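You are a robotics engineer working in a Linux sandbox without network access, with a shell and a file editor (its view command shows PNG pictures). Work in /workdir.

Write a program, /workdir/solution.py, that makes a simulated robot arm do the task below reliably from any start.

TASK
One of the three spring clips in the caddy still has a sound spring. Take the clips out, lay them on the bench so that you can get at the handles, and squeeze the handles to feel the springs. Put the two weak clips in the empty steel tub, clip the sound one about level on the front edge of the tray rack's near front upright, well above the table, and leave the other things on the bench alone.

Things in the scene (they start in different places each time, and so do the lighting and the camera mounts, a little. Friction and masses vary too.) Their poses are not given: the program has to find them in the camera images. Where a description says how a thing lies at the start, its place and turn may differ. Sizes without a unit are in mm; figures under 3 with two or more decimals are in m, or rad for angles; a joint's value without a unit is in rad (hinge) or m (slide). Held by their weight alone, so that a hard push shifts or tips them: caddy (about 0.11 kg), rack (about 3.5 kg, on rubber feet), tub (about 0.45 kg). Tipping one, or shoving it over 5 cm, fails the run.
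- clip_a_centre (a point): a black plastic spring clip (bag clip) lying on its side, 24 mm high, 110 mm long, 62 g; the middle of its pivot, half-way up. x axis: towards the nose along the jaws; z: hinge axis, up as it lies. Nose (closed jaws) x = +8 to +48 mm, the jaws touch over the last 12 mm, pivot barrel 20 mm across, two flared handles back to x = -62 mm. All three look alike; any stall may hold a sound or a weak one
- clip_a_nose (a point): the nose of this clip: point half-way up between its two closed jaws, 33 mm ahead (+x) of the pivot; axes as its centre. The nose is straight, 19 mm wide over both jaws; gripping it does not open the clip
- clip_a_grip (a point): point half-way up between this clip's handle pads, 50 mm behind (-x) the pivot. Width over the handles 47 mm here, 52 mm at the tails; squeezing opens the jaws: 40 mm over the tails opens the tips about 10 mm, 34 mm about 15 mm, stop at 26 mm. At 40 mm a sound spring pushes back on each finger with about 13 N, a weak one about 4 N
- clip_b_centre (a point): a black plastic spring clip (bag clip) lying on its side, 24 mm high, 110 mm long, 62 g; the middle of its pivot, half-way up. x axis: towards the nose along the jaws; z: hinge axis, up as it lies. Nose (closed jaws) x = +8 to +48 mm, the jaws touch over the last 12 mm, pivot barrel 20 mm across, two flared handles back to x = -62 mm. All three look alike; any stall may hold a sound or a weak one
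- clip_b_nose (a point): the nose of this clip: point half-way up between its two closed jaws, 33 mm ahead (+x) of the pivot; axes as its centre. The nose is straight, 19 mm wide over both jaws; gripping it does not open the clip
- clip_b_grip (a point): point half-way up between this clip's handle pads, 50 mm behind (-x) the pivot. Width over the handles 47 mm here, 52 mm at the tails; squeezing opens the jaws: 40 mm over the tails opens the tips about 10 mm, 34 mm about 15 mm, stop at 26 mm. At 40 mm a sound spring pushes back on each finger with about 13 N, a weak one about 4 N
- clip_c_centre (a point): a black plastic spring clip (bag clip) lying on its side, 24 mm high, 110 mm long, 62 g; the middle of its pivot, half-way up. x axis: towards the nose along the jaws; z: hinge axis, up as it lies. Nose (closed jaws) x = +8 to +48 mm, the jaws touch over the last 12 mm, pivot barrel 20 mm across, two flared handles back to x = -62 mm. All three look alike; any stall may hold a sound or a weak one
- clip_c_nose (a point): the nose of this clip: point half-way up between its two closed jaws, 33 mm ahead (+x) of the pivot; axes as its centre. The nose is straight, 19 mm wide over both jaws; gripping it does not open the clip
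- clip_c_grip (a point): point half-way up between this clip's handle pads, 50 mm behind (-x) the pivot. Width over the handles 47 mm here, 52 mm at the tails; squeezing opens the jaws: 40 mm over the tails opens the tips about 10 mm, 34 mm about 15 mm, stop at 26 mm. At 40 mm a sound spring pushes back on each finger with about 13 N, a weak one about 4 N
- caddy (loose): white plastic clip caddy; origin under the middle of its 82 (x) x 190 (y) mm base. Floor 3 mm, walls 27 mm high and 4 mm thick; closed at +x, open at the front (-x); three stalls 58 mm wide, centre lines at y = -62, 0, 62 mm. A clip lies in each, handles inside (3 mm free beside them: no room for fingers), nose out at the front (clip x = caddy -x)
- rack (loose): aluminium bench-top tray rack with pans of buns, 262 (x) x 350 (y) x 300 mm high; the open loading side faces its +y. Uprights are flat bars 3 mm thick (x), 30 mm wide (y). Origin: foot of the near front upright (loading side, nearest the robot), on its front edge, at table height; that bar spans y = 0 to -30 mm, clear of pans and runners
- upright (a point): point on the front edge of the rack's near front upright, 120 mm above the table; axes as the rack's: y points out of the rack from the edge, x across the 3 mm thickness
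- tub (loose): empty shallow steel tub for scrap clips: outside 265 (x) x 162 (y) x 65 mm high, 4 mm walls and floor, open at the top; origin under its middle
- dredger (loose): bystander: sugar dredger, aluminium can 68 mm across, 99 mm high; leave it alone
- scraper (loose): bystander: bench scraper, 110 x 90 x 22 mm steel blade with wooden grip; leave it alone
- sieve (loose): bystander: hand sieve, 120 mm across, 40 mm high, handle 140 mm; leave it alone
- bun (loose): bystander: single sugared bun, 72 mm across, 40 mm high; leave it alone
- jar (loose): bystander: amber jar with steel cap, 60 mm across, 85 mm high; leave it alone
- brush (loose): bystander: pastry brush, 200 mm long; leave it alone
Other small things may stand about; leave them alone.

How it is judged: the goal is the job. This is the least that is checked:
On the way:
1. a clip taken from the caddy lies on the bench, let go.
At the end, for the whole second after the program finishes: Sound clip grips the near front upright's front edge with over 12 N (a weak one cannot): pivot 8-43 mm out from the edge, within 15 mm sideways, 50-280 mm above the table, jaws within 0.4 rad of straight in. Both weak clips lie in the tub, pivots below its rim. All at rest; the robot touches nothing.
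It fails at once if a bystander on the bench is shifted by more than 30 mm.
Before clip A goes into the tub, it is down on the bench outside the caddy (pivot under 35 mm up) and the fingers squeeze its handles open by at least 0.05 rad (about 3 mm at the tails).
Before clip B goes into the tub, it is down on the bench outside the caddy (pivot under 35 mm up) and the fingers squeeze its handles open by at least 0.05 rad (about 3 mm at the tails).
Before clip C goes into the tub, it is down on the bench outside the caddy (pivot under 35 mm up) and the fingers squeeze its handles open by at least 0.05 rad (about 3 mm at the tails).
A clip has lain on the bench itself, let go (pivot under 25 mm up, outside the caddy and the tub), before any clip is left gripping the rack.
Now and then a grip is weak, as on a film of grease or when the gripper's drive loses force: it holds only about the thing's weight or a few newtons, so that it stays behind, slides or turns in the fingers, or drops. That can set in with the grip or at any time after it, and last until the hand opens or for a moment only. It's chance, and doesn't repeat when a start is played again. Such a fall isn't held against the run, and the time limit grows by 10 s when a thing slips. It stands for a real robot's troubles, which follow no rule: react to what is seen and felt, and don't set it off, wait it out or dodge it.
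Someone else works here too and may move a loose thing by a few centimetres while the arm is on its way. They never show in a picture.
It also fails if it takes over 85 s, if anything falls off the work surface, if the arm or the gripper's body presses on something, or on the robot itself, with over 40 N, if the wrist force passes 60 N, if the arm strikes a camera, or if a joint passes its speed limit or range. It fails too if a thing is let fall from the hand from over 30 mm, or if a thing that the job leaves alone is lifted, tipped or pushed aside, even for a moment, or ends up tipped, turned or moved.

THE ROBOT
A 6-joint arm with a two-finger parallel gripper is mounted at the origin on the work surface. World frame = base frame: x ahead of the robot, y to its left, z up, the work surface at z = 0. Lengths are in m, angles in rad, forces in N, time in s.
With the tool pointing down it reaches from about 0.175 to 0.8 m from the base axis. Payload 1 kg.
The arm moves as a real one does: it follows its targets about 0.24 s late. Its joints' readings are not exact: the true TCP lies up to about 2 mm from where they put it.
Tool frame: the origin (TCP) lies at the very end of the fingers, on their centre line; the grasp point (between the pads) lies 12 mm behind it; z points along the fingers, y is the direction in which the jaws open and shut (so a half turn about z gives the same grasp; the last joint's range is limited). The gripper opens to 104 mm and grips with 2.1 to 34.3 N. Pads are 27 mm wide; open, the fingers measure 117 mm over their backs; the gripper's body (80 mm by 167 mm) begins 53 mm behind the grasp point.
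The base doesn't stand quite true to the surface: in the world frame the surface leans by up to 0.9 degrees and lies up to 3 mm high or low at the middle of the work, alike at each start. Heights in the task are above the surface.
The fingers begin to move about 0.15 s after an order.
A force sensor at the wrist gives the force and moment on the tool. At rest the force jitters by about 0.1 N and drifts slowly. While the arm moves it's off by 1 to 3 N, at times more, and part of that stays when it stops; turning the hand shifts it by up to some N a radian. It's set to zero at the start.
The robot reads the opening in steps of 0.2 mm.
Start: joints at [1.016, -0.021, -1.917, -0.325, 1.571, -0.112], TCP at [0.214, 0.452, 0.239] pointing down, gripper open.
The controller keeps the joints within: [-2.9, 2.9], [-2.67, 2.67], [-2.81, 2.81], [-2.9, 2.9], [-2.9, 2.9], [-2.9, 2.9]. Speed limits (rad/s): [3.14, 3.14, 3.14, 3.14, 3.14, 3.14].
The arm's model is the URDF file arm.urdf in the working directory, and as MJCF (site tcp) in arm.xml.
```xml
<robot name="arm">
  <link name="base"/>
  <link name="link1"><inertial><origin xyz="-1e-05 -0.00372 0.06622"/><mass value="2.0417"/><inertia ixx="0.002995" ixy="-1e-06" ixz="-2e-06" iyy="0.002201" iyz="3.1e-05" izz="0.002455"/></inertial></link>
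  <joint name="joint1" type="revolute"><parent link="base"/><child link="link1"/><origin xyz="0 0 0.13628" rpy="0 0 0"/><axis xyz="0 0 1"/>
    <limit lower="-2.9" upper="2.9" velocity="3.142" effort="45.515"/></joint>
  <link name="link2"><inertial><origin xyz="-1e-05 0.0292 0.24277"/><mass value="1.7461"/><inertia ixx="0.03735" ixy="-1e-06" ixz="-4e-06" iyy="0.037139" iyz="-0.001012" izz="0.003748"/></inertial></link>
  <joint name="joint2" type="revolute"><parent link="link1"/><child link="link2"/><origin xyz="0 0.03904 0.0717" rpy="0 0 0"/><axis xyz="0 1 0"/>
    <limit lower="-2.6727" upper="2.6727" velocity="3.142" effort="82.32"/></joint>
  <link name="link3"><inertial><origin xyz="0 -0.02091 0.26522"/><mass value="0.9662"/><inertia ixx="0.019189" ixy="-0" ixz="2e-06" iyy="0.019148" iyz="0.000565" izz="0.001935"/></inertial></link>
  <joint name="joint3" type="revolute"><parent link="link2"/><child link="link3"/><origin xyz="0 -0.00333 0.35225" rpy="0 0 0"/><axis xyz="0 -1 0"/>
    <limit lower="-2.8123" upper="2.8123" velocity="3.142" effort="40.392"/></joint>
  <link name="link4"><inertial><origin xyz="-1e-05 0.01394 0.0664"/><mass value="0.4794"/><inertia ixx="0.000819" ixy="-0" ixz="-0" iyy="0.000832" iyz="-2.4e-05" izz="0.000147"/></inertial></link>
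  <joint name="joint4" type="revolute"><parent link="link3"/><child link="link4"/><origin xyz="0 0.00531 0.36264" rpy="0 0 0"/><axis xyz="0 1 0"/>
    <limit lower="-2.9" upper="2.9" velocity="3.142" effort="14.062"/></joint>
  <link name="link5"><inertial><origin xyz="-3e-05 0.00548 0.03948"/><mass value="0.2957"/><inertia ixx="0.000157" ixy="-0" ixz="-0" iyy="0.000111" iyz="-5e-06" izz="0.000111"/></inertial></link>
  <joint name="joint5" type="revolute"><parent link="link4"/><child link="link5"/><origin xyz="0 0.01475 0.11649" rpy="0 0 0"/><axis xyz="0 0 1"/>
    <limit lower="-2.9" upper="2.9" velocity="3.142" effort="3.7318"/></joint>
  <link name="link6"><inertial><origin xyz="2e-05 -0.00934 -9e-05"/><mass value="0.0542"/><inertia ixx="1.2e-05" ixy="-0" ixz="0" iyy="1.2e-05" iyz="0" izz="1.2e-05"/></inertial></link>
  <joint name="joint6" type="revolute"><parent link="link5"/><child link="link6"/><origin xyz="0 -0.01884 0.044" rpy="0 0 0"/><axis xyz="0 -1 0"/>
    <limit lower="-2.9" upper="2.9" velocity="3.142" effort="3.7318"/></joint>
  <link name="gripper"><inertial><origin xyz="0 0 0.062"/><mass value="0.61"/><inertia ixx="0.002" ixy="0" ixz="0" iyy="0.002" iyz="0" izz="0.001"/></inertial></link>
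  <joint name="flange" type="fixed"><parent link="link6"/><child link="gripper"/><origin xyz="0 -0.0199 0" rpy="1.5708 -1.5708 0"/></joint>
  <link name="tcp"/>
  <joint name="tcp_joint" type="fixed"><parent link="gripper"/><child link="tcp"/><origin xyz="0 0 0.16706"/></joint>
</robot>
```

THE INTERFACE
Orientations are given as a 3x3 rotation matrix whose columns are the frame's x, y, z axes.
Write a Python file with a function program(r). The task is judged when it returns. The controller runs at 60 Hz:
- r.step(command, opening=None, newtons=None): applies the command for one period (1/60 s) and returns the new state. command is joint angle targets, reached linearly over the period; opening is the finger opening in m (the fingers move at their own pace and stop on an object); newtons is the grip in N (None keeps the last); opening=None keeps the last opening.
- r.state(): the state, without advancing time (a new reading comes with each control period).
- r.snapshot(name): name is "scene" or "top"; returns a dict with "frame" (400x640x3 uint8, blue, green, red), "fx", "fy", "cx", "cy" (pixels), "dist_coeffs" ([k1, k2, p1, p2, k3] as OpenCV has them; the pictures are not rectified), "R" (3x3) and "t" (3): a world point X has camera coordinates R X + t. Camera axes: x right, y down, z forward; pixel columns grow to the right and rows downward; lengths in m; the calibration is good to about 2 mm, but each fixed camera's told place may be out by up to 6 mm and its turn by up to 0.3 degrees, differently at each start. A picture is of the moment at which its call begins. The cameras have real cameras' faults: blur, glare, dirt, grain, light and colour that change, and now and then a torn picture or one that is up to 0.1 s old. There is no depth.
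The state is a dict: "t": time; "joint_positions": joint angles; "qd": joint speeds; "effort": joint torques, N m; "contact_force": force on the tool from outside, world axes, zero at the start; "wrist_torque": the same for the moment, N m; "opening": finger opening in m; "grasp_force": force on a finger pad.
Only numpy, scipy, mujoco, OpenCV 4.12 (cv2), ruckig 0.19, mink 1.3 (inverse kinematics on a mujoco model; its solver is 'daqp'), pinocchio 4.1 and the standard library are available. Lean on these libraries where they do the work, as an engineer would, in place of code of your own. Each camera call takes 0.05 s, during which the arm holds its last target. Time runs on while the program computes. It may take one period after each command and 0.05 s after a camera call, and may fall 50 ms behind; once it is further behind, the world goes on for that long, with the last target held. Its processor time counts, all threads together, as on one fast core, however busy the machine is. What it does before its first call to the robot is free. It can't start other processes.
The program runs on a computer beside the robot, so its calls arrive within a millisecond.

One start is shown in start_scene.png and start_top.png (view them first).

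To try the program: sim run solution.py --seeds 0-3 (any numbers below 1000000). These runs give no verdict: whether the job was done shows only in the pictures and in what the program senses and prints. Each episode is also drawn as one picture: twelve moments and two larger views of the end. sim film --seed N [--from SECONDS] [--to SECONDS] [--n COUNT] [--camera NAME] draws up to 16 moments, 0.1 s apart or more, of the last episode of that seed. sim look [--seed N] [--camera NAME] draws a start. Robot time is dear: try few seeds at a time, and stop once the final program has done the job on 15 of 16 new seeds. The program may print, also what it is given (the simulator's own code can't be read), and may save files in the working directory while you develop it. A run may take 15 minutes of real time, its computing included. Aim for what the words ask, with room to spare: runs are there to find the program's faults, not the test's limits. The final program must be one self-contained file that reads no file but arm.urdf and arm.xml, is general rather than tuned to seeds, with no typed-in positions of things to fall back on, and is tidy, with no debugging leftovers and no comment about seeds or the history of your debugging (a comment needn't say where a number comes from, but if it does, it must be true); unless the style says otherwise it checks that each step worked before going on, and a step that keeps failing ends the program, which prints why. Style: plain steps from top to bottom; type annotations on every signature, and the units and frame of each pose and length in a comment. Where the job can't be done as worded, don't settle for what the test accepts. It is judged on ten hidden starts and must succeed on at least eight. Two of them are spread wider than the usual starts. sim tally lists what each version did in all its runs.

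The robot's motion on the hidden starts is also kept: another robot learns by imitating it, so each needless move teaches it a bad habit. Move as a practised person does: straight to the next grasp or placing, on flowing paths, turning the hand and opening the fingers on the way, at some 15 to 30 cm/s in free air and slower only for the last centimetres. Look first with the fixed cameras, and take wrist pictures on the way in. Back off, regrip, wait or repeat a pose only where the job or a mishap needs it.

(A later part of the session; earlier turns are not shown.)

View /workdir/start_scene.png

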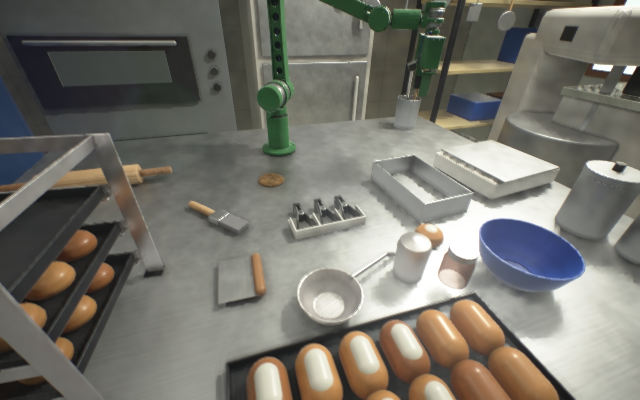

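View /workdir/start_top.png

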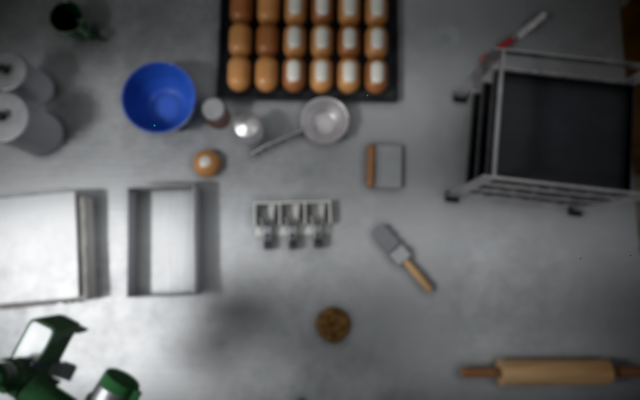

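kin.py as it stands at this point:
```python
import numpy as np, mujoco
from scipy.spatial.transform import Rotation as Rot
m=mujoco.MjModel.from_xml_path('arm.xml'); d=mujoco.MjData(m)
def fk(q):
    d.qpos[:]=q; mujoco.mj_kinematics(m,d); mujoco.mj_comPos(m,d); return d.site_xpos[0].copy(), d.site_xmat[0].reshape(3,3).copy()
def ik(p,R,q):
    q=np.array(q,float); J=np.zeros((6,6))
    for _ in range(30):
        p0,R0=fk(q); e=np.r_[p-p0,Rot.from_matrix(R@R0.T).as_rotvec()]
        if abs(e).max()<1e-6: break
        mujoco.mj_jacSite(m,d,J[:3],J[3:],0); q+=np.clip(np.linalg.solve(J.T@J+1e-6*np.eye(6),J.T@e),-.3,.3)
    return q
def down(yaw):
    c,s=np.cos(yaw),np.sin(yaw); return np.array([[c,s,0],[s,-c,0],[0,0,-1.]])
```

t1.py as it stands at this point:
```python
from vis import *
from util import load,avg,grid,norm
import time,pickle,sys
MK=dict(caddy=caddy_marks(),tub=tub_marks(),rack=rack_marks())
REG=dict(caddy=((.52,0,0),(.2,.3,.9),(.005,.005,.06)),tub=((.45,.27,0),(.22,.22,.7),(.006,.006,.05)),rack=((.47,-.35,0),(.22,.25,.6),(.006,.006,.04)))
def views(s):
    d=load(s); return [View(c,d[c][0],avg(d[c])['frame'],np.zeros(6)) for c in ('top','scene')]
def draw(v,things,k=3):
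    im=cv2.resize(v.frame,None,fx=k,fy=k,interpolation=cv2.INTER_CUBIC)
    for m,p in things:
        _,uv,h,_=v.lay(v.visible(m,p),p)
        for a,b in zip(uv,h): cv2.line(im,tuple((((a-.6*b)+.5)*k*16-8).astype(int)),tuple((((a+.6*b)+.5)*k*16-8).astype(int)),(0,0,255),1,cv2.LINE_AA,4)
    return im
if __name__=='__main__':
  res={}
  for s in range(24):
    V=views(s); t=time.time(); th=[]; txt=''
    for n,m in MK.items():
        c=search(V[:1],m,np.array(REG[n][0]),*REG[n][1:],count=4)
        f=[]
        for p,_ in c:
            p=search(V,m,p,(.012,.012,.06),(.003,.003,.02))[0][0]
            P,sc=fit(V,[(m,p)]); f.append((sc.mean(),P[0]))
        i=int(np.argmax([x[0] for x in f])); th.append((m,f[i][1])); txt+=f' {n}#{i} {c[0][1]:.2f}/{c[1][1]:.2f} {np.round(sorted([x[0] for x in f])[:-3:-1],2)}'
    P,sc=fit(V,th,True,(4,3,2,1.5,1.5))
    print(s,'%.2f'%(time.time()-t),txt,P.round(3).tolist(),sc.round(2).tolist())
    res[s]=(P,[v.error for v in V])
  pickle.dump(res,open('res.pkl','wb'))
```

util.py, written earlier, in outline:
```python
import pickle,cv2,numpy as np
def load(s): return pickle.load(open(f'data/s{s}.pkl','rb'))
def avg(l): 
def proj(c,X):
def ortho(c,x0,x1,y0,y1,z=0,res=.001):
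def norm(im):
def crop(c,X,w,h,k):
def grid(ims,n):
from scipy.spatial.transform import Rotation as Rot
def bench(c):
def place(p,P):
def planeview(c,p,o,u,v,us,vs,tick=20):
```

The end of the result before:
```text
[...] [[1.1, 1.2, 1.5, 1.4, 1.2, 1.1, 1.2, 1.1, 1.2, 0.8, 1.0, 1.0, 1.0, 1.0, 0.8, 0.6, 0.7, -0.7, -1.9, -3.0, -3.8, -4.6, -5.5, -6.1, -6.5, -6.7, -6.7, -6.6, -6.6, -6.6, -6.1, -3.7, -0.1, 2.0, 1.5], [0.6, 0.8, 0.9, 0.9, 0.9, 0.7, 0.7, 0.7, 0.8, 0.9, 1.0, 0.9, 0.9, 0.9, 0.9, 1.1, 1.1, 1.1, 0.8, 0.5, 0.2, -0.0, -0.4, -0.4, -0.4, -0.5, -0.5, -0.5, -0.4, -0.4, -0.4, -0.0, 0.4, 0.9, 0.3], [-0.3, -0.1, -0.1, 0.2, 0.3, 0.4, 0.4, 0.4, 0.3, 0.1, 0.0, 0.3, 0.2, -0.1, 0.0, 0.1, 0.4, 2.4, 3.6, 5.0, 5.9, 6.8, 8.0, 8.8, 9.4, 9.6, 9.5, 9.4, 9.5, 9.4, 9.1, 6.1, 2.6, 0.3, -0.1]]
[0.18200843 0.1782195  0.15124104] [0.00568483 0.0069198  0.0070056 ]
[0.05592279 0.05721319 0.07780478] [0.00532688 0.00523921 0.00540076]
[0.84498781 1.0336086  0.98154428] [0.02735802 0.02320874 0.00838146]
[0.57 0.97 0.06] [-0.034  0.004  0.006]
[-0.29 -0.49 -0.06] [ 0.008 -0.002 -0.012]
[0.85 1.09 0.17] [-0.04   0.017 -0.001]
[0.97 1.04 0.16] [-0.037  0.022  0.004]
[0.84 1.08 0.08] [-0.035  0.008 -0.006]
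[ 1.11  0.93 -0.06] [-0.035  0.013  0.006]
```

```bash
cd /workdir; cat > t5.py <<'E'
from kin import *; from t1 import *; from util import ticks
log,pics=pickle.load(open('ex1.pkl','rb'))
for l in log:
    s=l[2]
    if 30.99<s['t']<31.12: print(round(s['t'],2),fk(s['joint_positions'])[0].round(4),s['contact_force'].round(1),s['wrist_torque'].round(2))
r2=pickle.load(open('res2.pkl','rb')); V=views(10); P,_=fit(V,[(MK[n],r2[10][n][0]) for n in MK],True,(3,3,2,2,1.5),first=[r2[10][n] for n in MK]); print(P[2], BENCH_R@[*P[2,:2],.15]+BENCH_T)
ims=[]
def pv(i,k,o,u,v,us,vs):
    s=pics[i][0]; sh=pics[i][2-k]; w=View(['top','scene'][k],sh,sh['frame'],V[k].error); p,R=fk(s['joint_positions'])
    U,W=np.meshgrid(us,vs); Q=(np.array(o)+U[...,None]*u+W[...,None]*v)/1000; Q=(Q@R.T+p-BENCH_T)@BENCH_R
    return ticks(norm(cv2.remap(w.frame,w.project(Q).astype(np.float32),None,cv2.INTER_CUBIC)),us,vs,20)
us=np.arange(-105,105,.3); vs=np.arange(-190,20,.3); ws=np.arange(-105,105,.3)
cv2.imwrite('a.png',grid([pv(0,1,[25,0,0],Y,Z,us,vs),pv(1,1,[0,83.5,0],X,Z,us,vs),pv(1,1,[0,0,0],X,Z,us,vs),pv(0,0,[0,0,-150],Y,X,us,ws)],2))
E
python t5.py
```

View /workdir/a.png

```text
31.0 [ 0.3338 -0.2889  0.0822] [-0.2  1.8 -0.5] [-0.04  0.04 -0.  ]
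31.02 [ 0.3408 -0.29    0.0823] [ 1.3  0.  -0.1] [-0.04  0.03  0.01]
31.03 [ 0.3478 -0.291   0.0824] [ 1.2  0.9 -1.2] [-0.04  0.02  0.  ]
31.05 [ 0.355  -0.2921  0.0825] [ 0.2  1.4 -1.2] [-0.05  0.01 -0.  ]
31.07 [ 0.3622 -0.2931  0.0826] [ 0.5  2.  -0.9] [-0.03  0.01  0.01]
31.08 [ 0.3695 -0.2941  0.0827] [ 1.4  2.5 -2. ] [-0.05  0.01 -0.01]
31.1 [ 0.3766 -0.2951  0.0826] [-20.   13.    2.2] [ 0.22  0.03 -2.86]
31.12 [ 0.3799 -0.2974  0.0814] [-25.6   4.6   1. ] [-0.28  1.09 -1.25]
[ 0.40384252 -0.36481152  0.08095447] [ 0.40192463 -0.36404436  0.14885829]
```

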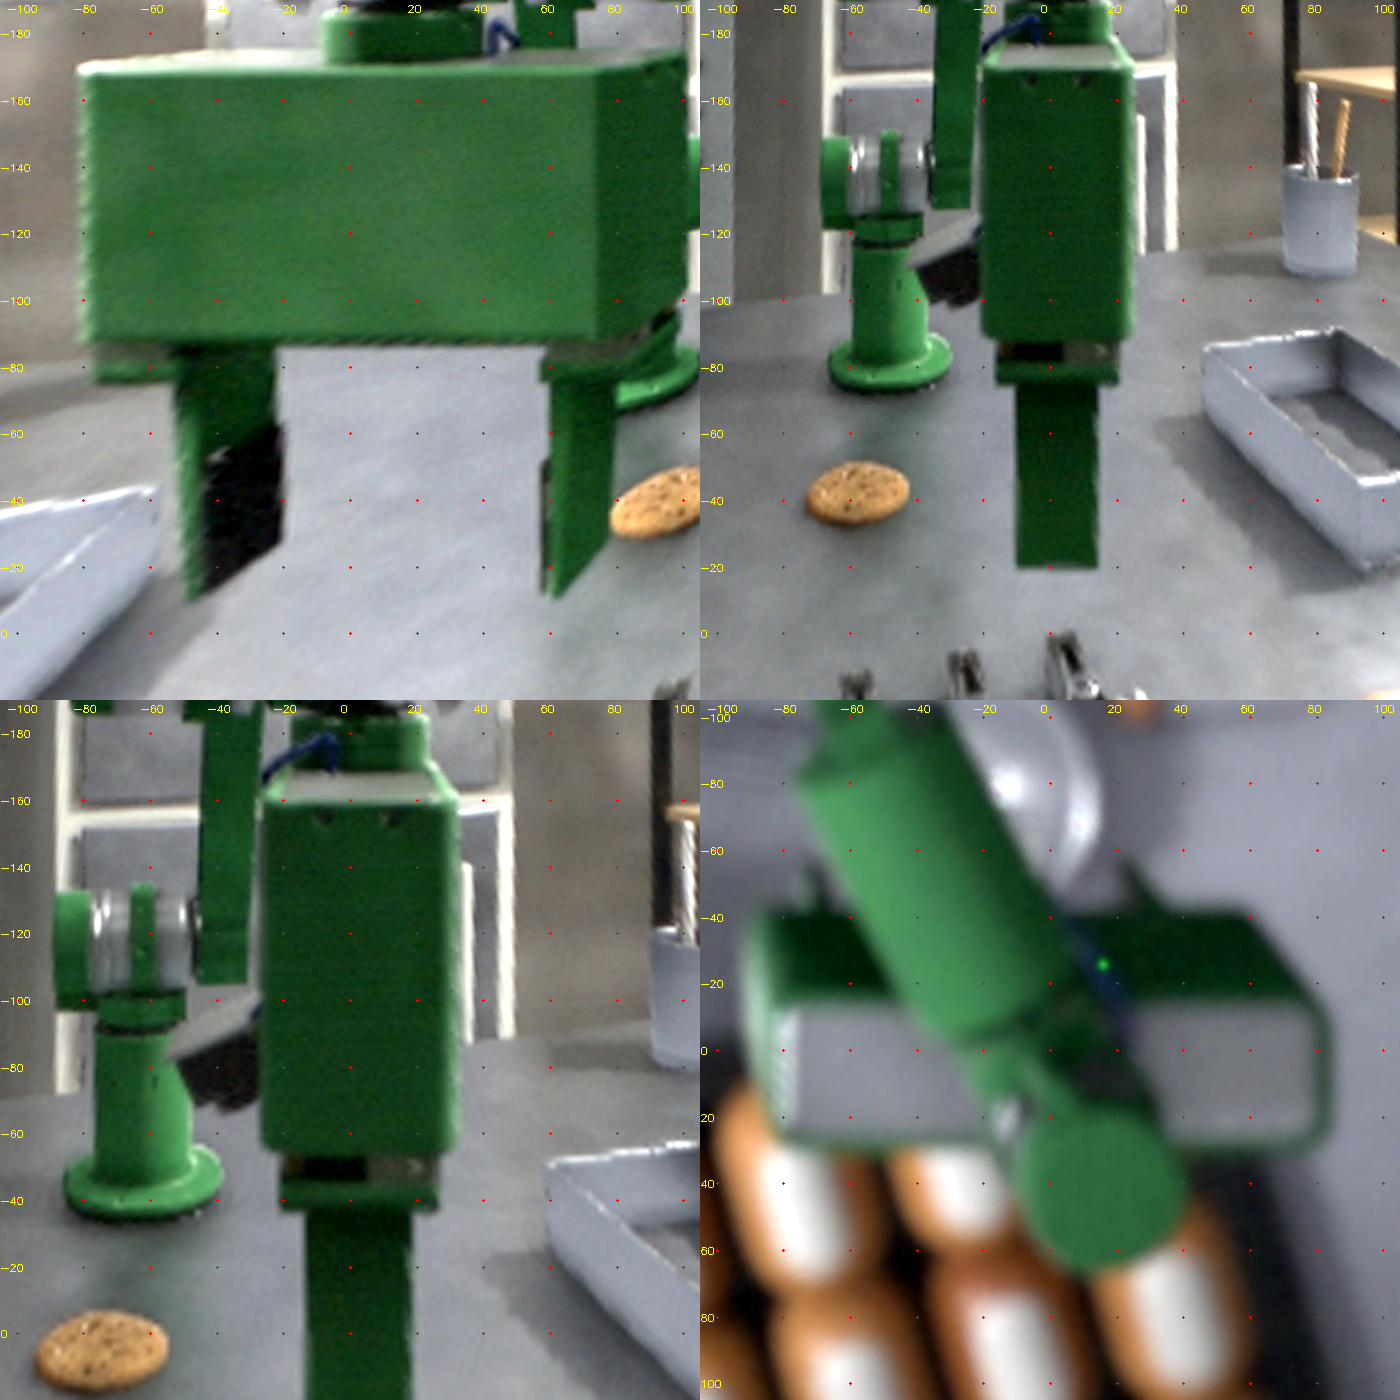

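```bash
cd /workdir; mkdir -p src logs; cat > src/00_head.py <<'E'
"""Test three spring clips, scrap the two weak ones and clip the sound one on the rack.

Units are m, rad, N and s unless a comment says otherwise. Frames:
  bench: the world frame, leaned and shifted so that the work surface is z = 0.
  pose of a thing: (x, y, yaw) of its own frame in the bench frame.
  pose of the hand: (x, y, z) of the grasp point in the bench frame, yaw of the tool's x axis,
      and pitch about the tool's y axis (0 = fingers straight down).
"""
from __future__ import annotations

from collections import deque
from dataclasses import dataclass
from functools import cached_property
from typing import Any, Callable, Sequence

import cv2
import mink
import mujoco
import numpy as np
from ruckig import InputParameter, Ruckig, Trajectory
from scipy.ndimage import gaussian_filter1d
from scipy.spatial.transform import Rotation

cv2.setNumThreads(1)
Array = np.ndarray
Vector = Sequence[float] | Array
X, Y, Z = np.eye(3)

# The bench frame in the world frame (the same at each start), measured by touching the surface.
BENCH_R = Rotation.from_rotvec([-0.005, -0.0125, 0.0]).as_matrix()
BENCH_T = np.array([0.0, 0.0, -0.008])

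# Clip: places along its x axis, from the pivot [m], and sizes [m].
NOSE, GRIP, TIP, TAIL = 0.033, -0.050, 0.048, -0.062
CLIP_HEIGHT = 0.024
# Caddy: pivots of the clips in its frame (x, y) [m], and the top of its floor [m].
STALLS = np.array([[-0.027, -0.062], [-0.027, 0.0], [-0.027, 0.062]])
CADDY_FLOOR = 0.003


class Failure(Exception):
    """A step keeps failing, so the job cannot go on."""


def spin(yaw: float) -> Array:
    """Rotation matrix for a turn about z [rad]."""
    c, s = np.cos(yaw), np.sin(yaw)
    return np.array([[c, -s, 0.0], [s, c, 0.0], [0.0, 0.0, 1.0]])


def put(pose: Vector, points: Vector) -> Array:
    """Points [m] in the frame of a thing at `pose` -> bench frame."""
    return np.asarray(points, float) @ spin(pose[2]).T + [pose[0], pose[1], 0.0]


def within(pose: Vector, points: Vector) -> Array:
    """Points [m] in the bench frame -> frame of a thing at `pose`."""
    return (np.asarray(points, float) - [pose[0], pose[1], 0.0]) @ spin(pose[2])


def wrap(angle: float, period: float = 2 * np.pi) -> float:
    """The equivalent angle nearest to zero [rad]."""
    return (angle + period / 2) % period - period / 2


def tool_axes(hand: Array) -> Array:
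    """Tool axes in the bench frame for one hand pose, or for a stack of them."""
    angles = np.stack([hand[..., 3], -hand[..., 4], np.full_like(hand[..., 3], np.pi)], -1)
    return Rotation.from_euler("ZYX", angles).as_matrix()


E
cat > src/10_vision.py <<'E'
# ------------------------------------------------------------------------------------------------
# Seeing. A thing is modelled by "marks": short straight pieces of its outline. One row per mark:
# middle [m], half-length vector [m], bright side, the side it is seen from, kind, cameras;
# all in the thing's frame.
# ------------------------------------------------------------------------------------------------
MID, HALF, BRIGHT, FACING, KIND, CAMERAS = slice(0, 3), slice(3, 6), slice(6, 9), slice(9, 12), 12, 13
EDGE, STEP, LINE = range(3)  # edge of either sign, edge with a known bright side, thin bright line
TOP, SCENE, BOTH = 1, 2, 3
FAINT = 0.02  # relative change of brightness per pixel at which a mark counts half
CAMERA_SD = np.array([0.003] * 3 + [0.0025] * 3)  # error of a camera's told place [m] and turn [rad]


def marks_along(a: Vector, b: Vector, kind: int, cameras: int, bright: Vector = (0, 0, 0),
                facing: Vector = (0, 0, 0), piece: float = 25.0) -> Array:
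    """Marks about `piece` long from a to b; all three in mm, in the thing's frame."""
    start, span = np.array(a) / 1000, np.subtract(b, a) / 1000
    n = max(1, round(1000 * np.linalg.norm(span) / piece))
    return np.array([[*start + (i + 0.5) / n * span, *span / (2 * n), *bright, *facing, kind, cameras]
                     for i in range(n)])


def caddy_marks() -> Array:
    """The white comb of wall tops, and the outside of the back wall."""
    marks = [marks_along((39, -93, 27), (39, 93, 27), LINE, TOP, piece=20),
             marks_along((36.5, -91, 27), (36.5, 91, 27), STEP, SCENE, X),
             marks_along((41, -95, 0), (41, 95, 0), EDGE, SCENE)]
    marks += [marks_along((-17, y, 27), (34, y, 27), LINE, BOTH, piece=17) for y in (-93, -31, 31, 93)]
    return np.vstack(marks)


def tub_marks() -> Array:
    """The rim, and the foot of the walls."""
    marks = []
    for s in (-1, 1):
        marks += [marks_along((-130, s * 79, 64.5), (130, s * 79, 64.5), LINE, BOTH),
                  marks_along((s * 130.5, -79, 64.5), (s * 130.5, 79, 64.5), LINE, BOTH),
                  marks_along((-130, s * 80, 0), (130, s * 80, 0), EDGE, BOTH, facing=s * Y),
                  marks_along((s * 131.5, -79, 0), (s * 131.5, 79, 0), EDGE, SCENE, facing=s * X)]
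    return np.vstack(marks)


def rack_marks() -> Array:
    """Top frame, front uprights, runners, pans and feet, as each camera sees them."""
    marks = [marks_along((10, -22, 298), (249, -22, 298), LINE, TOP),
             marks_along((0, -30, 300), (0, -300, 300), LINE, TOP, piece=35),
             marks_along((259.5, -30, 300), (259.5, -300, 300), EDGE, TOP, piece=35),
             marks_along((253, -60, 215), (253, -330, 215), STEP, TOP, X, piece=35),
             marks_along((20, -41.5, 50), (239, -41.5, 50), STEP, TOP, Y, piece=35),
             marks_along((0, 0.4, 15), (0, 0.4, 295), EDGE, SCENE),
             marks_along((1.5, -30, 15), (1.5, -30, 270), EDGE, SCENE),
             marks_along((259, 0.2, 15), (259, 0.2, 295), EDGE, SCENE),
             marks_along((-1.5, 0, 302), (-1.5, -250, 302), STEP, SCENE, -Z, piece=35),
             marks_along((257.5, -30, 301.3), (257.5, -250, 301.3), STEP, SCENE, -Z, piece=35)]
    for z in (122, 197, 278):
        marks += [marks_along((260.5, -35, z), (260.5, -250, z), STEP, SCENE, Z, piece=45),
                  marks_along((260.5, -30.5, z - 48), (260.5, -30.5, z - 3), STEP, SCENE, Y)]
    marks += [marks_along((257.5, -35, z), (257.5, -250, z), STEP, SCENE, -Z, piece=50) for z in (67, 142, 217)]
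    for x in (0, 259):
        marks += [marks_along((x + 12.5, 0, 0), (x + 12.5, -30, 0), STEP, SCENE, X, piece=15),
                  marks_along((x - 12.5, 0, 3), (x - 12.5, -30, 3), STEP, TOP, -X, piece=15),
                  marks_along((x - 10, -0.5, 3), (x + 10, -0.5, 3), STEP, TOP, Y, piece=10)]
    return np.vstack(marks)


class Camera:
    """A fixed camera in the bench frame, with an estimate of the error in its told mount."""

    def __init__(self, name: str, shot: dict[str, Any]) -> None:
        self.name = name
        self.bit, self.blur = (TOP, 1.2) if name == "top" else (SCENE, 0.9)  # blur [pixels]
        self.lens = np.array([[shot["fx"], 0, shot["cx"]], [0, shot["fy"], shot["cy"]], [0, 0, 1.0]])
        self.maps = cv2.initUndistortRectifyMap(self.lens, shot["dist_coeffs"], None, self.lens,
                                                shot["frame"].shape[1::-1], cv2.CV_16SC2)
        self.told_turn = shot["R"] @ BENCH_R
        self.told_eye = -self.told_turn.T @ (shot["t"] + shot["R"] @ BENCH_T)
        self.correct(np.zeros(6))

    def correct(self, error: Array) -> None:
        """Set the mount's error: shift [m] and rotation vector [rad], bench frame."""
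        self.error = error
        self.eye = self.told_eye + error[:3]
        self.matrix = self.lens @ self.told_turn @ cv2.Rodrigues(error[3:])[0]

    def project(self, points: Array) -> Array:
        """Points [m, bench frame] -> pixels of the rectified picture."""
        h = (points - self.eye) @ self.matrix.T
        return h[..., :2] / h[..., 2:]


@dataclass
class Matches:
    """Where some marks were found in a picture: each on the line normal . pixel = offset."""
    camera: Camera
    points: Array  # middles of the marks [m], thing's frame
    normals: Array
    offsets: Array  # [pixels]
    weights: Array  # 0 to 1
    total: int  # how many marks there were, hidden ones included


class View:
    """One rectified picture."""

    def __init__(self, camera: Camera, frame: Array) -> None:
        self.camera = camera
        self.frame = cv2.remap(frame, *camera.maps, cv2.INTER_LINEAR, borderMode=cv2.BORDER_REPLICATE)
        self.grey = cv2.cvtColor(self.frame, cv2.COLOR_BGR2GRAY).astype(np.float32) + 25
        self.green = cv2.transform(self.frame.astype(np.float32), np.array([[-0.5, 1, -0.5]]))

    @cached_property
    def clear(self) -> Array:
        """Mask of the pixels that the green arm does not cover."""
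        arm = cv2.blur(self.green, (5, 5)) > 0.16 * cv2.blur(self.grey, (5, 5))
        arm = cv2.morphologyEx(arm.astype(np.uint8), cv2.MORPH_CLOSE, np.ones((15, 15), np.uint8))
        return cv2.dilate(arm, np.ones((7, 7), np.uint8)) == 0

    @cached_property
    def channels(self) -> Array:
        """Evidence (0 to 255) for each kind of mark in 16 directions, spread by one pixel."""
        smooth = cv2.GaussianBlur(np.log(self.grey), (0, 0), self.camera.blur)
        gx, gy = (cv2.Sobel(smooth, -1, *order, scale=1 / 8) for order in ((1, 0), (0, 1)))
        gxx, gxy, gyy = (cv2.Sobel(smooth, -1, *order, scale=1 / 4) for order in ((2, 0), (1, 1), (0, 2)))
        out = np.zeros((3, 16, *smooth.shape), np.uint8)
        for k in range(8):
            c, s = np.float32(np.cos(k * np.pi / 8)), np.float32(np.sin(k * np.pi / 8))
            across, along = c * gx + s * gy, 1.5 * np.abs(c * gy - s * gx)
            bend = c * c * gxx + 2 * c * s * gxy + s * s * gyy
            rising, falling, ridge = (
                cv2.dilate((255 * v / (v + FAINT)).astype(np.uint8), np.ones((3, 3), np.uint8))
                for v in np.maximum([across - along, -across - along, -2 * (bend + np.abs(gxx + gyy - bend))], 0))
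            out[STEP, k], out[STEP, k + 8], out[LINE, k::8] = rising, falling, ridge
            out[EDGE, k::8] = np.maximum(rising, falling)
        return out

    def lay_out(self, marks: Array, pose: Array) -> tuple[Array, Array, Array, Array]:
        """The marks this camera sees, and their middles, half-lengths and normals [pixels]."""
        camera, turn = self.camera, spin(pose[2]).T
        faced = np.sum((camera.eye - put(pose, marks[:, MID])) * (marks[:, FACING] @ turn), 1) >= 0
        marks = marks[faced & (marks[:, CAMERAS].astype(int) & camera.bit > 0)]
        mid = put(pose, marks[:, MID])
        uv = camera.project(mid)
        half = camera.project(mid + marks[:, HALF] @ turn) - uv
        normal = half[:, ::-1] * [1, -1] / (np.linalg.norm(half, axis=1, keepdims=True) + 1e-9)
        bright = camera.project(mid + 1e-3 * marks[:, BRIGHT] @ turn) - uv
        return marks, uv, half, np.where(np.sum(bright * normal, 1, keepdims=True) < 0, -normal, normal)

    def votes(self, marks: Array, pose: Array, shifts: Array) -> Array:
        """Mean evidence (0 to 1) for the thing at `pose` moved by each (x, y) shift [m]."""
        marks, _, _, normal = self.lay_out(marks, pose)
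        matrix = self.camera.matrix
        h = (matrix @ (put(pose, marks[:, MID]) - self.camera.eye).T).astype(np.float32)[:, :, None]
        h = h + (matrix[:, :2] @ shifts.T).astype(np.float32)[:, None, :]
        rows, cols = self.grey.shape
        u = np.clip(h[0] / h[2] + 0.5, 0, cols - 1).astype(np.int32)
        v = np.clip(h[1] / h[2] + 0.5, 0, rows - 1).astype(np.int32)
        direction = np.round(np.arctan2(normal[:, 1], normal[:, 0]) * 8 / np.pi) % 16
        channel = (marks[:, KIND] * 16 + direction).astype(np.int32)[:, None]
        return self.channels.ravel().take((channel * rows + v) * cols + u).mean(0) / 255

    def match(self, marks: Array, pose: Array, reach: float, arm: bool = False) -> Matches:
        """Look up to `reach` pixels to each side of each mark; with `arm`, for edges of green."""
        marks, uv, half, normal = self.lay_out(marks, pose)
        side = np.arange(-reach - 4, reach + 4.1, 0.5)
        across = uv[:, None] + side[:, None] * normal[:, None]
        spots = across[:, :, None] + np.linspace(-1, 1, 7)[:, None] * half[:, None, None]
        spots = spots.reshape(len(uv), -1, 2).astype(np.float32)
        grey, green = (cv2.remap(image, spots, None, cv2.INTER_LINEAR).reshape(len(uv), -1, 7).mean(2)
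                       for image in (self.grey, self.green))
        profile = (green if arm else grey) / (grey.mean(1, keepdims=True) + 1e-3)
        slope = 2 * gaussian_filter1d(profile, 1.6 * self.camera.blur, order=1)
        ridge = -8 * gaussian_filter1d(profile, 2 * self.camera.blur, order=2)
        response = np.choose(marks[:, [KIND]].astype(int), [np.abs(slope), slope, ridge])
        before, peak, after, side = response[:, 7:-9], response[:, 8:-8], response[:, 9:-7], side[8:-8]
        strength = np.where((peak > before) & (peak >= after) & (peak > 0), peak / (np.abs(peak) + FAINT), 0)
        best = np.arange(len(uv)), np.argmax(strength * np.exp(-0.5 * (side / reach) ** 2), 1)
        between = 0.25 * (before - after)[best] / ((before - 2 * peak + after)[best] - 1e-9)
        offsets = np.sum(uv * normal, 1) + side[best[1]] + np.clip(between, -0.5, 0.5)
        seen = np.all((uv > 4) & (uv < np.subtract(self.grey.shape[::-1], 5)), 1)
        if not arm:
            seen[seen] = self.clear[tuple(uv[seen, ::-1].astype(int).T)]
        return Matches(self.camera, marks[seen, MID], normal[seen], offsets[seen], strength[best][seen], len(uv))


def linearise(found: Matches, pose: Array, slack: float) -> tuple[Array, Array, Array, Array]:
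    """Misses [pixels], robust weights, and the misses' slopes by the pose and by the camera's error."""
    camera, points = found.camera, put(pose, found.points)
    h = (points - camera.eye) @ camera.matrix.T
    along = np.sum(h[:, :2] / h[:, 2:] * found.normals, 1)
    slope = (found.normals @ camera.matrix[:2] - along[:, None] * camera.matrix[2]) / h[:, 2:]
    miss = found.offsets - along
    by_pose = np.c_[slope[:, :2], np.cross(points - [*pose[:2], 0], slope)[:, 2]]
    by_camera = np.c_[-slope, np.cross(points - camera.eye, slope)]
    return miss, found.weights / (1 + (miss / slack) ** 2) ** 2, by_pose, by_camera


def fit(views: Sequence[View], marks: Array, pose: Array) -> tuple[Array, float]:
    """Refine a pose that is a few mm out. Also returns how well the marks agree (0 to 1)."""
    pose = np.array(pose, float)
    for reach in (3.0, 2.0):
        found = [view.match(marks, pose, reach) for view in views]
        for _ in range(2):
            miss, weight, slope, _ = map(np.concatenate, zip(*(linearise(f, pose, reach / 2) for f in found)))
            pose += np.linalg.solve(slope.T * weight @ slope + np.diag([1e4, 1e4, 1e2]), slope.T * weight @ miss)
    return pose, weight.sum() / max(len(weight), 0.3 * sum(f.total for f in found))


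def search(views: Sequence[View], marks: Array, centre: Vector, span: Vector, step: Vector,
           count: int = 1) -> list[Array]:
    """The best `count` distinct poses on a grid: `centre` +- `span` by `step`, each (m, m, rad)."""
    xs, ys, yaws = (np.arange(-s, s + 1e-9, d) for s, d in zip(span, step))
    shifts = np.stack(np.meshgrid(xs, ys), -1).reshape(-1, 2)
    score = np.array([sum(view.votes(marks, centre + yaw * Z, shifts) for view in views) for yaw in yaws])
    poses = []
    for _ in range(count):
        i, j = np.unravel_index(np.argmax(score), score.shape)
        poses.append(np.add(centre, [*shifts[j], yaws[i]]))
        score[np.ix_(np.abs(yaws - yaws[i]) < 0.3, np.linalg.norm(shifts - shifts[j], axis=1) < 0.025)] = 0
    return poses


def calibrate(cameras: Sequence[Camera], things: Sequence[tuple[Array, list[Matches]]],
              anchors: Sequence[Matches]) -> list[Array]:
    """Adjust the cameras until they agree on the things, and on the anchors (marks in the bench frame).

    Each thing is a first guess of its pose with its matches; returns the adjusted poses.
    """
    n = 6 * len(cameras)
    poses = np.array([pose for pose, _ in things])
    groups = [(j, f) for j, (_, found) in enumerate(things) for f in found] + [(None, f) for f in anchors]
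    for slack in (10.0, 3.0, 1.5, 1.0):
        prior = np.r_[np.tile(CAMERA_SD ** -2.0, len(cameras)), np.ones(poses.size)]
        normal = np.diag(prior)
        pull = -prior * np.r_[np.ravel([camera.error for camera in cameras]), np.zeros(poses.size)]
        for j, found in groups:
            miss, weight, by_pose, by_camera = linearise(found, np.zeros(3) if j is None else poses[j], slack)
            slope = np.zeros((len(miss), len(prior)))
            k = 6 * cameras.index(found.camera)
            slope[:, k:k + 6] = by_camera
            if j is not None:
                slope[:, n + 3 * j:n + 3 * j + 3] = by_pose
            normal += slope.T * weight @ slope
            pull += slope.T * weight @ miss
        change = np.linalg.solve(normal, pull)
        for camera, delta in zip(cameras, change[:n].reshape(-1, 6)):
            camera.correct(camera.error + delta)
        poses += change[n:].reshape(-1, 3)
    return list(poses)


E
cat > dv.py <<'E'
import sys,glob,types,pickle,numpy as np,cv2
from util import load,avg,grid,norm,ticks
def mod(parts=None):
    src=''.join(open(f).read() for f in sorted(glob.glob('src/*.py')) if parts is None or f[4:6] in parts)
    m=types.ModuleType('sol'); sys.modules['sol']=m; exec(compile(src,'sol','exec'),m.__dict__); return m
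np.set_printoptions(linewidth=200,suppress=True)
E
cat > t6.py <<'E'
from dv import *
S=mod(('00','10')); import time
MK=dict(caddy=S.caddy_marks(),tub=S.tub_marks(),rack=S.rack_marks())
REG=dict(caddy=((.52,0,0),(.2,.3,.9),(.005,.005,.06)),tub=((.45,.27,0),(.22,.22,.7),(.006,.006,.05)),rack=((.47,-.35,0),(.22,.25,.6),(.006,.006,.04)))
def back(c,uv,z):
    d=np.linalg.solve(c.matrix,[*uv,1]); return c.eye+d*(z-c.eye[2])/d[2]
def cookie(v):
    u=v.camera.project(np.array([.241,-.077,.005])); x,y=u.astype(int); R=28
    f=cv2.GaussianBlur(v.frame.astype(np.float32),(0,0),1)[y-R:y+R,x-R:x+R]; c=(f[...,2]-f[...,0])/(f.sum(2)+30); c-=np.median(c); m=np.clip((c/np.percentile(c,96)-.3)/.3,0,1)
    yy,xx=np.mgrid[:2*R,:2*R]; return back(v.camera,np.array([(m*xx).sum()/m.sum()+x-R,(m*yy).sum()/m.sum()+y-R]),.006)[:2]*1000
C=[];ims=[]
for s in range(24):
    d=load(s); t=time.time(); cams=[S.Camera(c,d[c][0]) for c in ('top','scene')]; V=[S.View(c,avg(d[c.name])['frame']) for c in cams]
    th=[]
    for n,m in MK.items():
        p=S.search(V[:1],m,*REG[n])[0]; pt,_=S.fit(V[:1],m,p)
        ps,_=S.fit(V[1:],m,S.search(V[1:],m,pt,(.027,.021,.04),(.003,.003,.02))[0])
        th.append((pt,[V[0].match(m,pt,2),V[1].match(m,ps,2)]))
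    P=S.calibrate(cams,th,[])
    th=[(p,[v.match(m,p,2) for v in V]) for m,p in zip(MK.values(),P)]
    P=S.calibrate(cams,th,[])
    T=time.time()-t
    C.append(np.r_[cookie(V[0]),cookie(V[1])])
    print(s,round(T,2),np.round(P,3).tolist(),np.round([[S.fit([v],m,p)[1] for v in V] for m,p in zip(MK.values(),P)],2).ravel(),C[-1].round(), (~V[0].clear).mean().round(3),(~V[1].clear).mean().round(3), (1000*S.within(P[2],S.put(P[0],[-.06,-.062,0])))[:2].round())
    xs=np.arange(.7,.15,-.004); ys=np.arange(.4,-.4,-.004); G=np.stack([*np.meshgrid(xs,ys,indexing='ij'),np.full((len(xs),len(ys)),.005)],-1)
    lg=cv2.GaussianBlur(np.log(V[0].frame.astype(np.float32)+25),(0,0),1.3); g=np.hypot(cv2.Sobel(lg,-1,1,0),cv2.Sobel(lg,-1,0,1)).max(2)/8
    uv=cams[0].project(G).astype(np.float32); o=cv2.remap(V[0].frame,uv,None,1); g=cv2.remap(g,uv,None,1); print(np.median(g))
    o[g>.012]=(0,255,255); o[g>.02]=(0,0,255); ims.append(cv2.resize(o,None,fx=2,fy=2))
print(np.mean(C,0),np.std(C,0))
cv2.imwrite('a.png',grid(ims,4))
E
OMP_NUM_THREADS=1 python t6.py
```

View /workdir/a.png

```text
0 0.46 [[0.508, 0.034, -0.092], [0.479, 0.259, 0.144], [0.426, -0.273, -0.003]] [0.72 0.89 0.35 0.68 0.7  0.7 ] [242. -79. 247. -79.] 0.014 0.031 [ 16. 250.]
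0.009894107
1 0.42 [[0.525, -0.032, 0.231], [0.476, 0.323, -0.139], [0.435, -0.378, -0.116]] [0.73 0.87 0.43 0.7  0.75 0.54] [244. -75. 248. -75.] 0.022 0.026 [ 14. 276.]
0.0062036123
2 0.38 [[0.529, 0.015, 0.28], [0.356, 0.258, -0.183], [0.457, -0.389, -0.053]] [0.82 0.92 0.46 0.6  0.77 0.54] [240. -76. 244. -76.] 0.027 0.033 [ 15. 328.]
0.011082066
3 0.42 [[0.494, -0.047, 0.044], [0.442, 0.359, 0.068], [0.45, -0.184, -0.07]] [0.78 0.9  0.47 0.8  0.65 0.61] [240. -80. 246. -79.] 0.019 0.034 [-18.  71.]
0.009703713
4 0.4 [[0.522, 0.142, 0.581], [0.54, 0.36, 0.117], [0.624, -0.274, -0.094]] [0.83 0.91 0.46 0.78 0.66 0.49] [238. -76. 240. -76.] 0.009 0.037 [-148.  319.]
0.0066598076
5 0.4 [[0.498, -0.073, -0.323], [0.483, 0.212, 0.093], [0.547, -0.401, -0.056]] [0.84 0.83 0.39 0.77 0.7  0.51] [241. -78. 246. -79.] 0.023 0.038 [-141.  281.]
0.007236896
6 0.41 [[0.61, -0.016, -0.054], [0.362, 0.308, 0.107], [0.516, -0.319, 0.031]] [0.77 0.66 0.45 0.64 0.68 0.61] [243. -80. 246. -81.] 0.018 0.03 [ 39. 243.]
0.009903185
7 0.37 [[0.533, 0.044, -0.108], [0.39, 0.324, -0.118], [0.506, -0.355, 0.066]] [0.81 0.8  0.44 0.68 0.7  0.56] [241. -77. 242. -77.] 0.02 0.025 [-16. 346.]
0.010243265
8 0.42 [[0.532, -0.043, -0.293], [0.402, 0.221, -0.197], [0.462, -0.242, 0.096]] [0.83 0.88 0.56 0.73 0.72 0.56] [244. -80. 250. -80.] 0.013 0.033 [ 10. 157.]
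0.009823937
9 0.38 [[0.579, 0.145, -0.142], [0.408, 0.363, 0.109], [0.421, -0.365, -0.006]] [0.76 0.87 0.51 0.79 0.67 0.55] [241. -74. 246. -75.] 0.023 0.036 [ 86. 458.]
0.008741954
10 0.43 [[0.555, -0.06, -0.109], [0.345, 0.345, -0.076], [0.404, -0.365, 0.081]] [0.8  0.9  0.44 0.63 0.54 0.76] [241. -74. 245. -75.] 0.02 0.032 [104. 242.]
0.009080725
11 0.37 [[0.496, -0.043, -0.517], [0.381, 0.36, 0.034], [0.46, -0.341, -0.072]] [0.81 0.88 0.4  0.7  0.63 0.6 ] [238. -79. 241. -80.] 0.024 0.027 [-66. 270.]
0.00853008
12 0.39 [[0.573, 0.118, 0.288], [0.444, 0.369, -0.158], [0.572, -0.43, 0.036]] [0.76 0.9  0.33 0.56 0.71 0.55] [243. -74. 250. -77.] 0.025 0.031 [-22. 472.]
0.006466788
13 0.38 [[0.582, 0.081, -0.108], [0.388, 0.328, 0.202], [0.508, -0.358, 0.062]] [0.73 0.81 0.41 0.7  0.66 0.53] [241. -74. 244. -73.] 0.022 0.032 [ 32. 383.]
0.009026424
14 0.36 [[0.629, -0.033, -0.366], [0.396, 0.218, -0.191], [0.476, -0.249, 0.072]] [0.81 0.68 0.55 0.72 0.7  0.58] [239. -76. 246. -74.] 0.017 0.032 [ 88. 174.]
0.010999184
15 0.39 [[0.608, -0.01, -0.511], [0.405, 0.37, 0.114], [0.446, -0.334, 0.094]] [0.72 0.71 0.5  0.62 0.59 0.71] [239. -78. 245. -77.] 0.016 0.033 [108. 291.]
0.0062811403
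16 0.35 [[0.527, -0.025, -0.511], [0.535, 0.227, -0.094], [0.394, -0.375, -0.006]] [0.82 0.66 0.54 0.62 0.62 0.62] [240. -78. 243. -76.] 0.015 0.016 [ 48. 325.]
0.009746797
17 0.33 [[0.504, -0.12, -0.187], [0.488, 0.312, 0.164], [0.524, -0.338, -0.086]] [0.83 0.88 0.38 0.7  0.71 0.51] [241. -74. 243. -75.] 0.022 0.034 [-104.  160.]
0.008783206
18 0.35 [[0.563, -0.016, -0.077], [0.451, 0.206, -0.073], [0.45, -0.379, 0.114]] [0.8  0.89 0.55 0.67 0.75 0.7 ] [244. -76. 250. -75.] 0.023 0.035 [ 84. 298.]
0.008177607
19 0.33 [[0.567, -0.0, -0.137], [0.389, 0.392, 0.001], [0.361, -0.339, -0.094]] [0.8  0.87 0.38 0.67 0.64 0.69] [243. -74. 246. -74.] 0.013 0.037 [111. 298.]
0.007787565
20 0.34 [[0.533, 0.053, -0.08], [0.36, 0.279, -0.082], [0.506, -0.417, 0.071]] [0.79 0.77 0.4  0.63 0.61 0.49] [239. -79. 247. -78.] 0.023 0.033 [ -9. 415.]
0.011436949
21 0.32 [[0.507, 0.152, 0.203], [0.365, 0.382, 0.183], [0.444, -0.368, 0.102]] [0.67 0.78 0.39 0.71 0.6  0.51] [243. -75. 244. -78.] 0.024 0.006 [ 62. 442.]
0.0074953344
22 0.33 [[0.514, -0.022, -0.148], [0.383, 0.339, -0.111], [0.508, -0.324, 0.03]] [0.76 0.61 0.33 0.67 0.71 0.59] [240. -77. 243. -80.] 0.026 0.021 [-55. 251.]
0.009981785
23 0.31 [[0.529, 0.03, -0.248], [0.359, 0.339, -0.165], [0.554, -0.405, -0.126]] [0.81 0.87 0.37 0.7  0.7  0.53] [240. -78. 244. -78.] 0.004 0.04 [-147.  374.]
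0.00818291
[241.06145578 -76.79870611 245.19307397 -76.80911203] [1.67572248 2.06812969 2.47918143 2.22486697]
```

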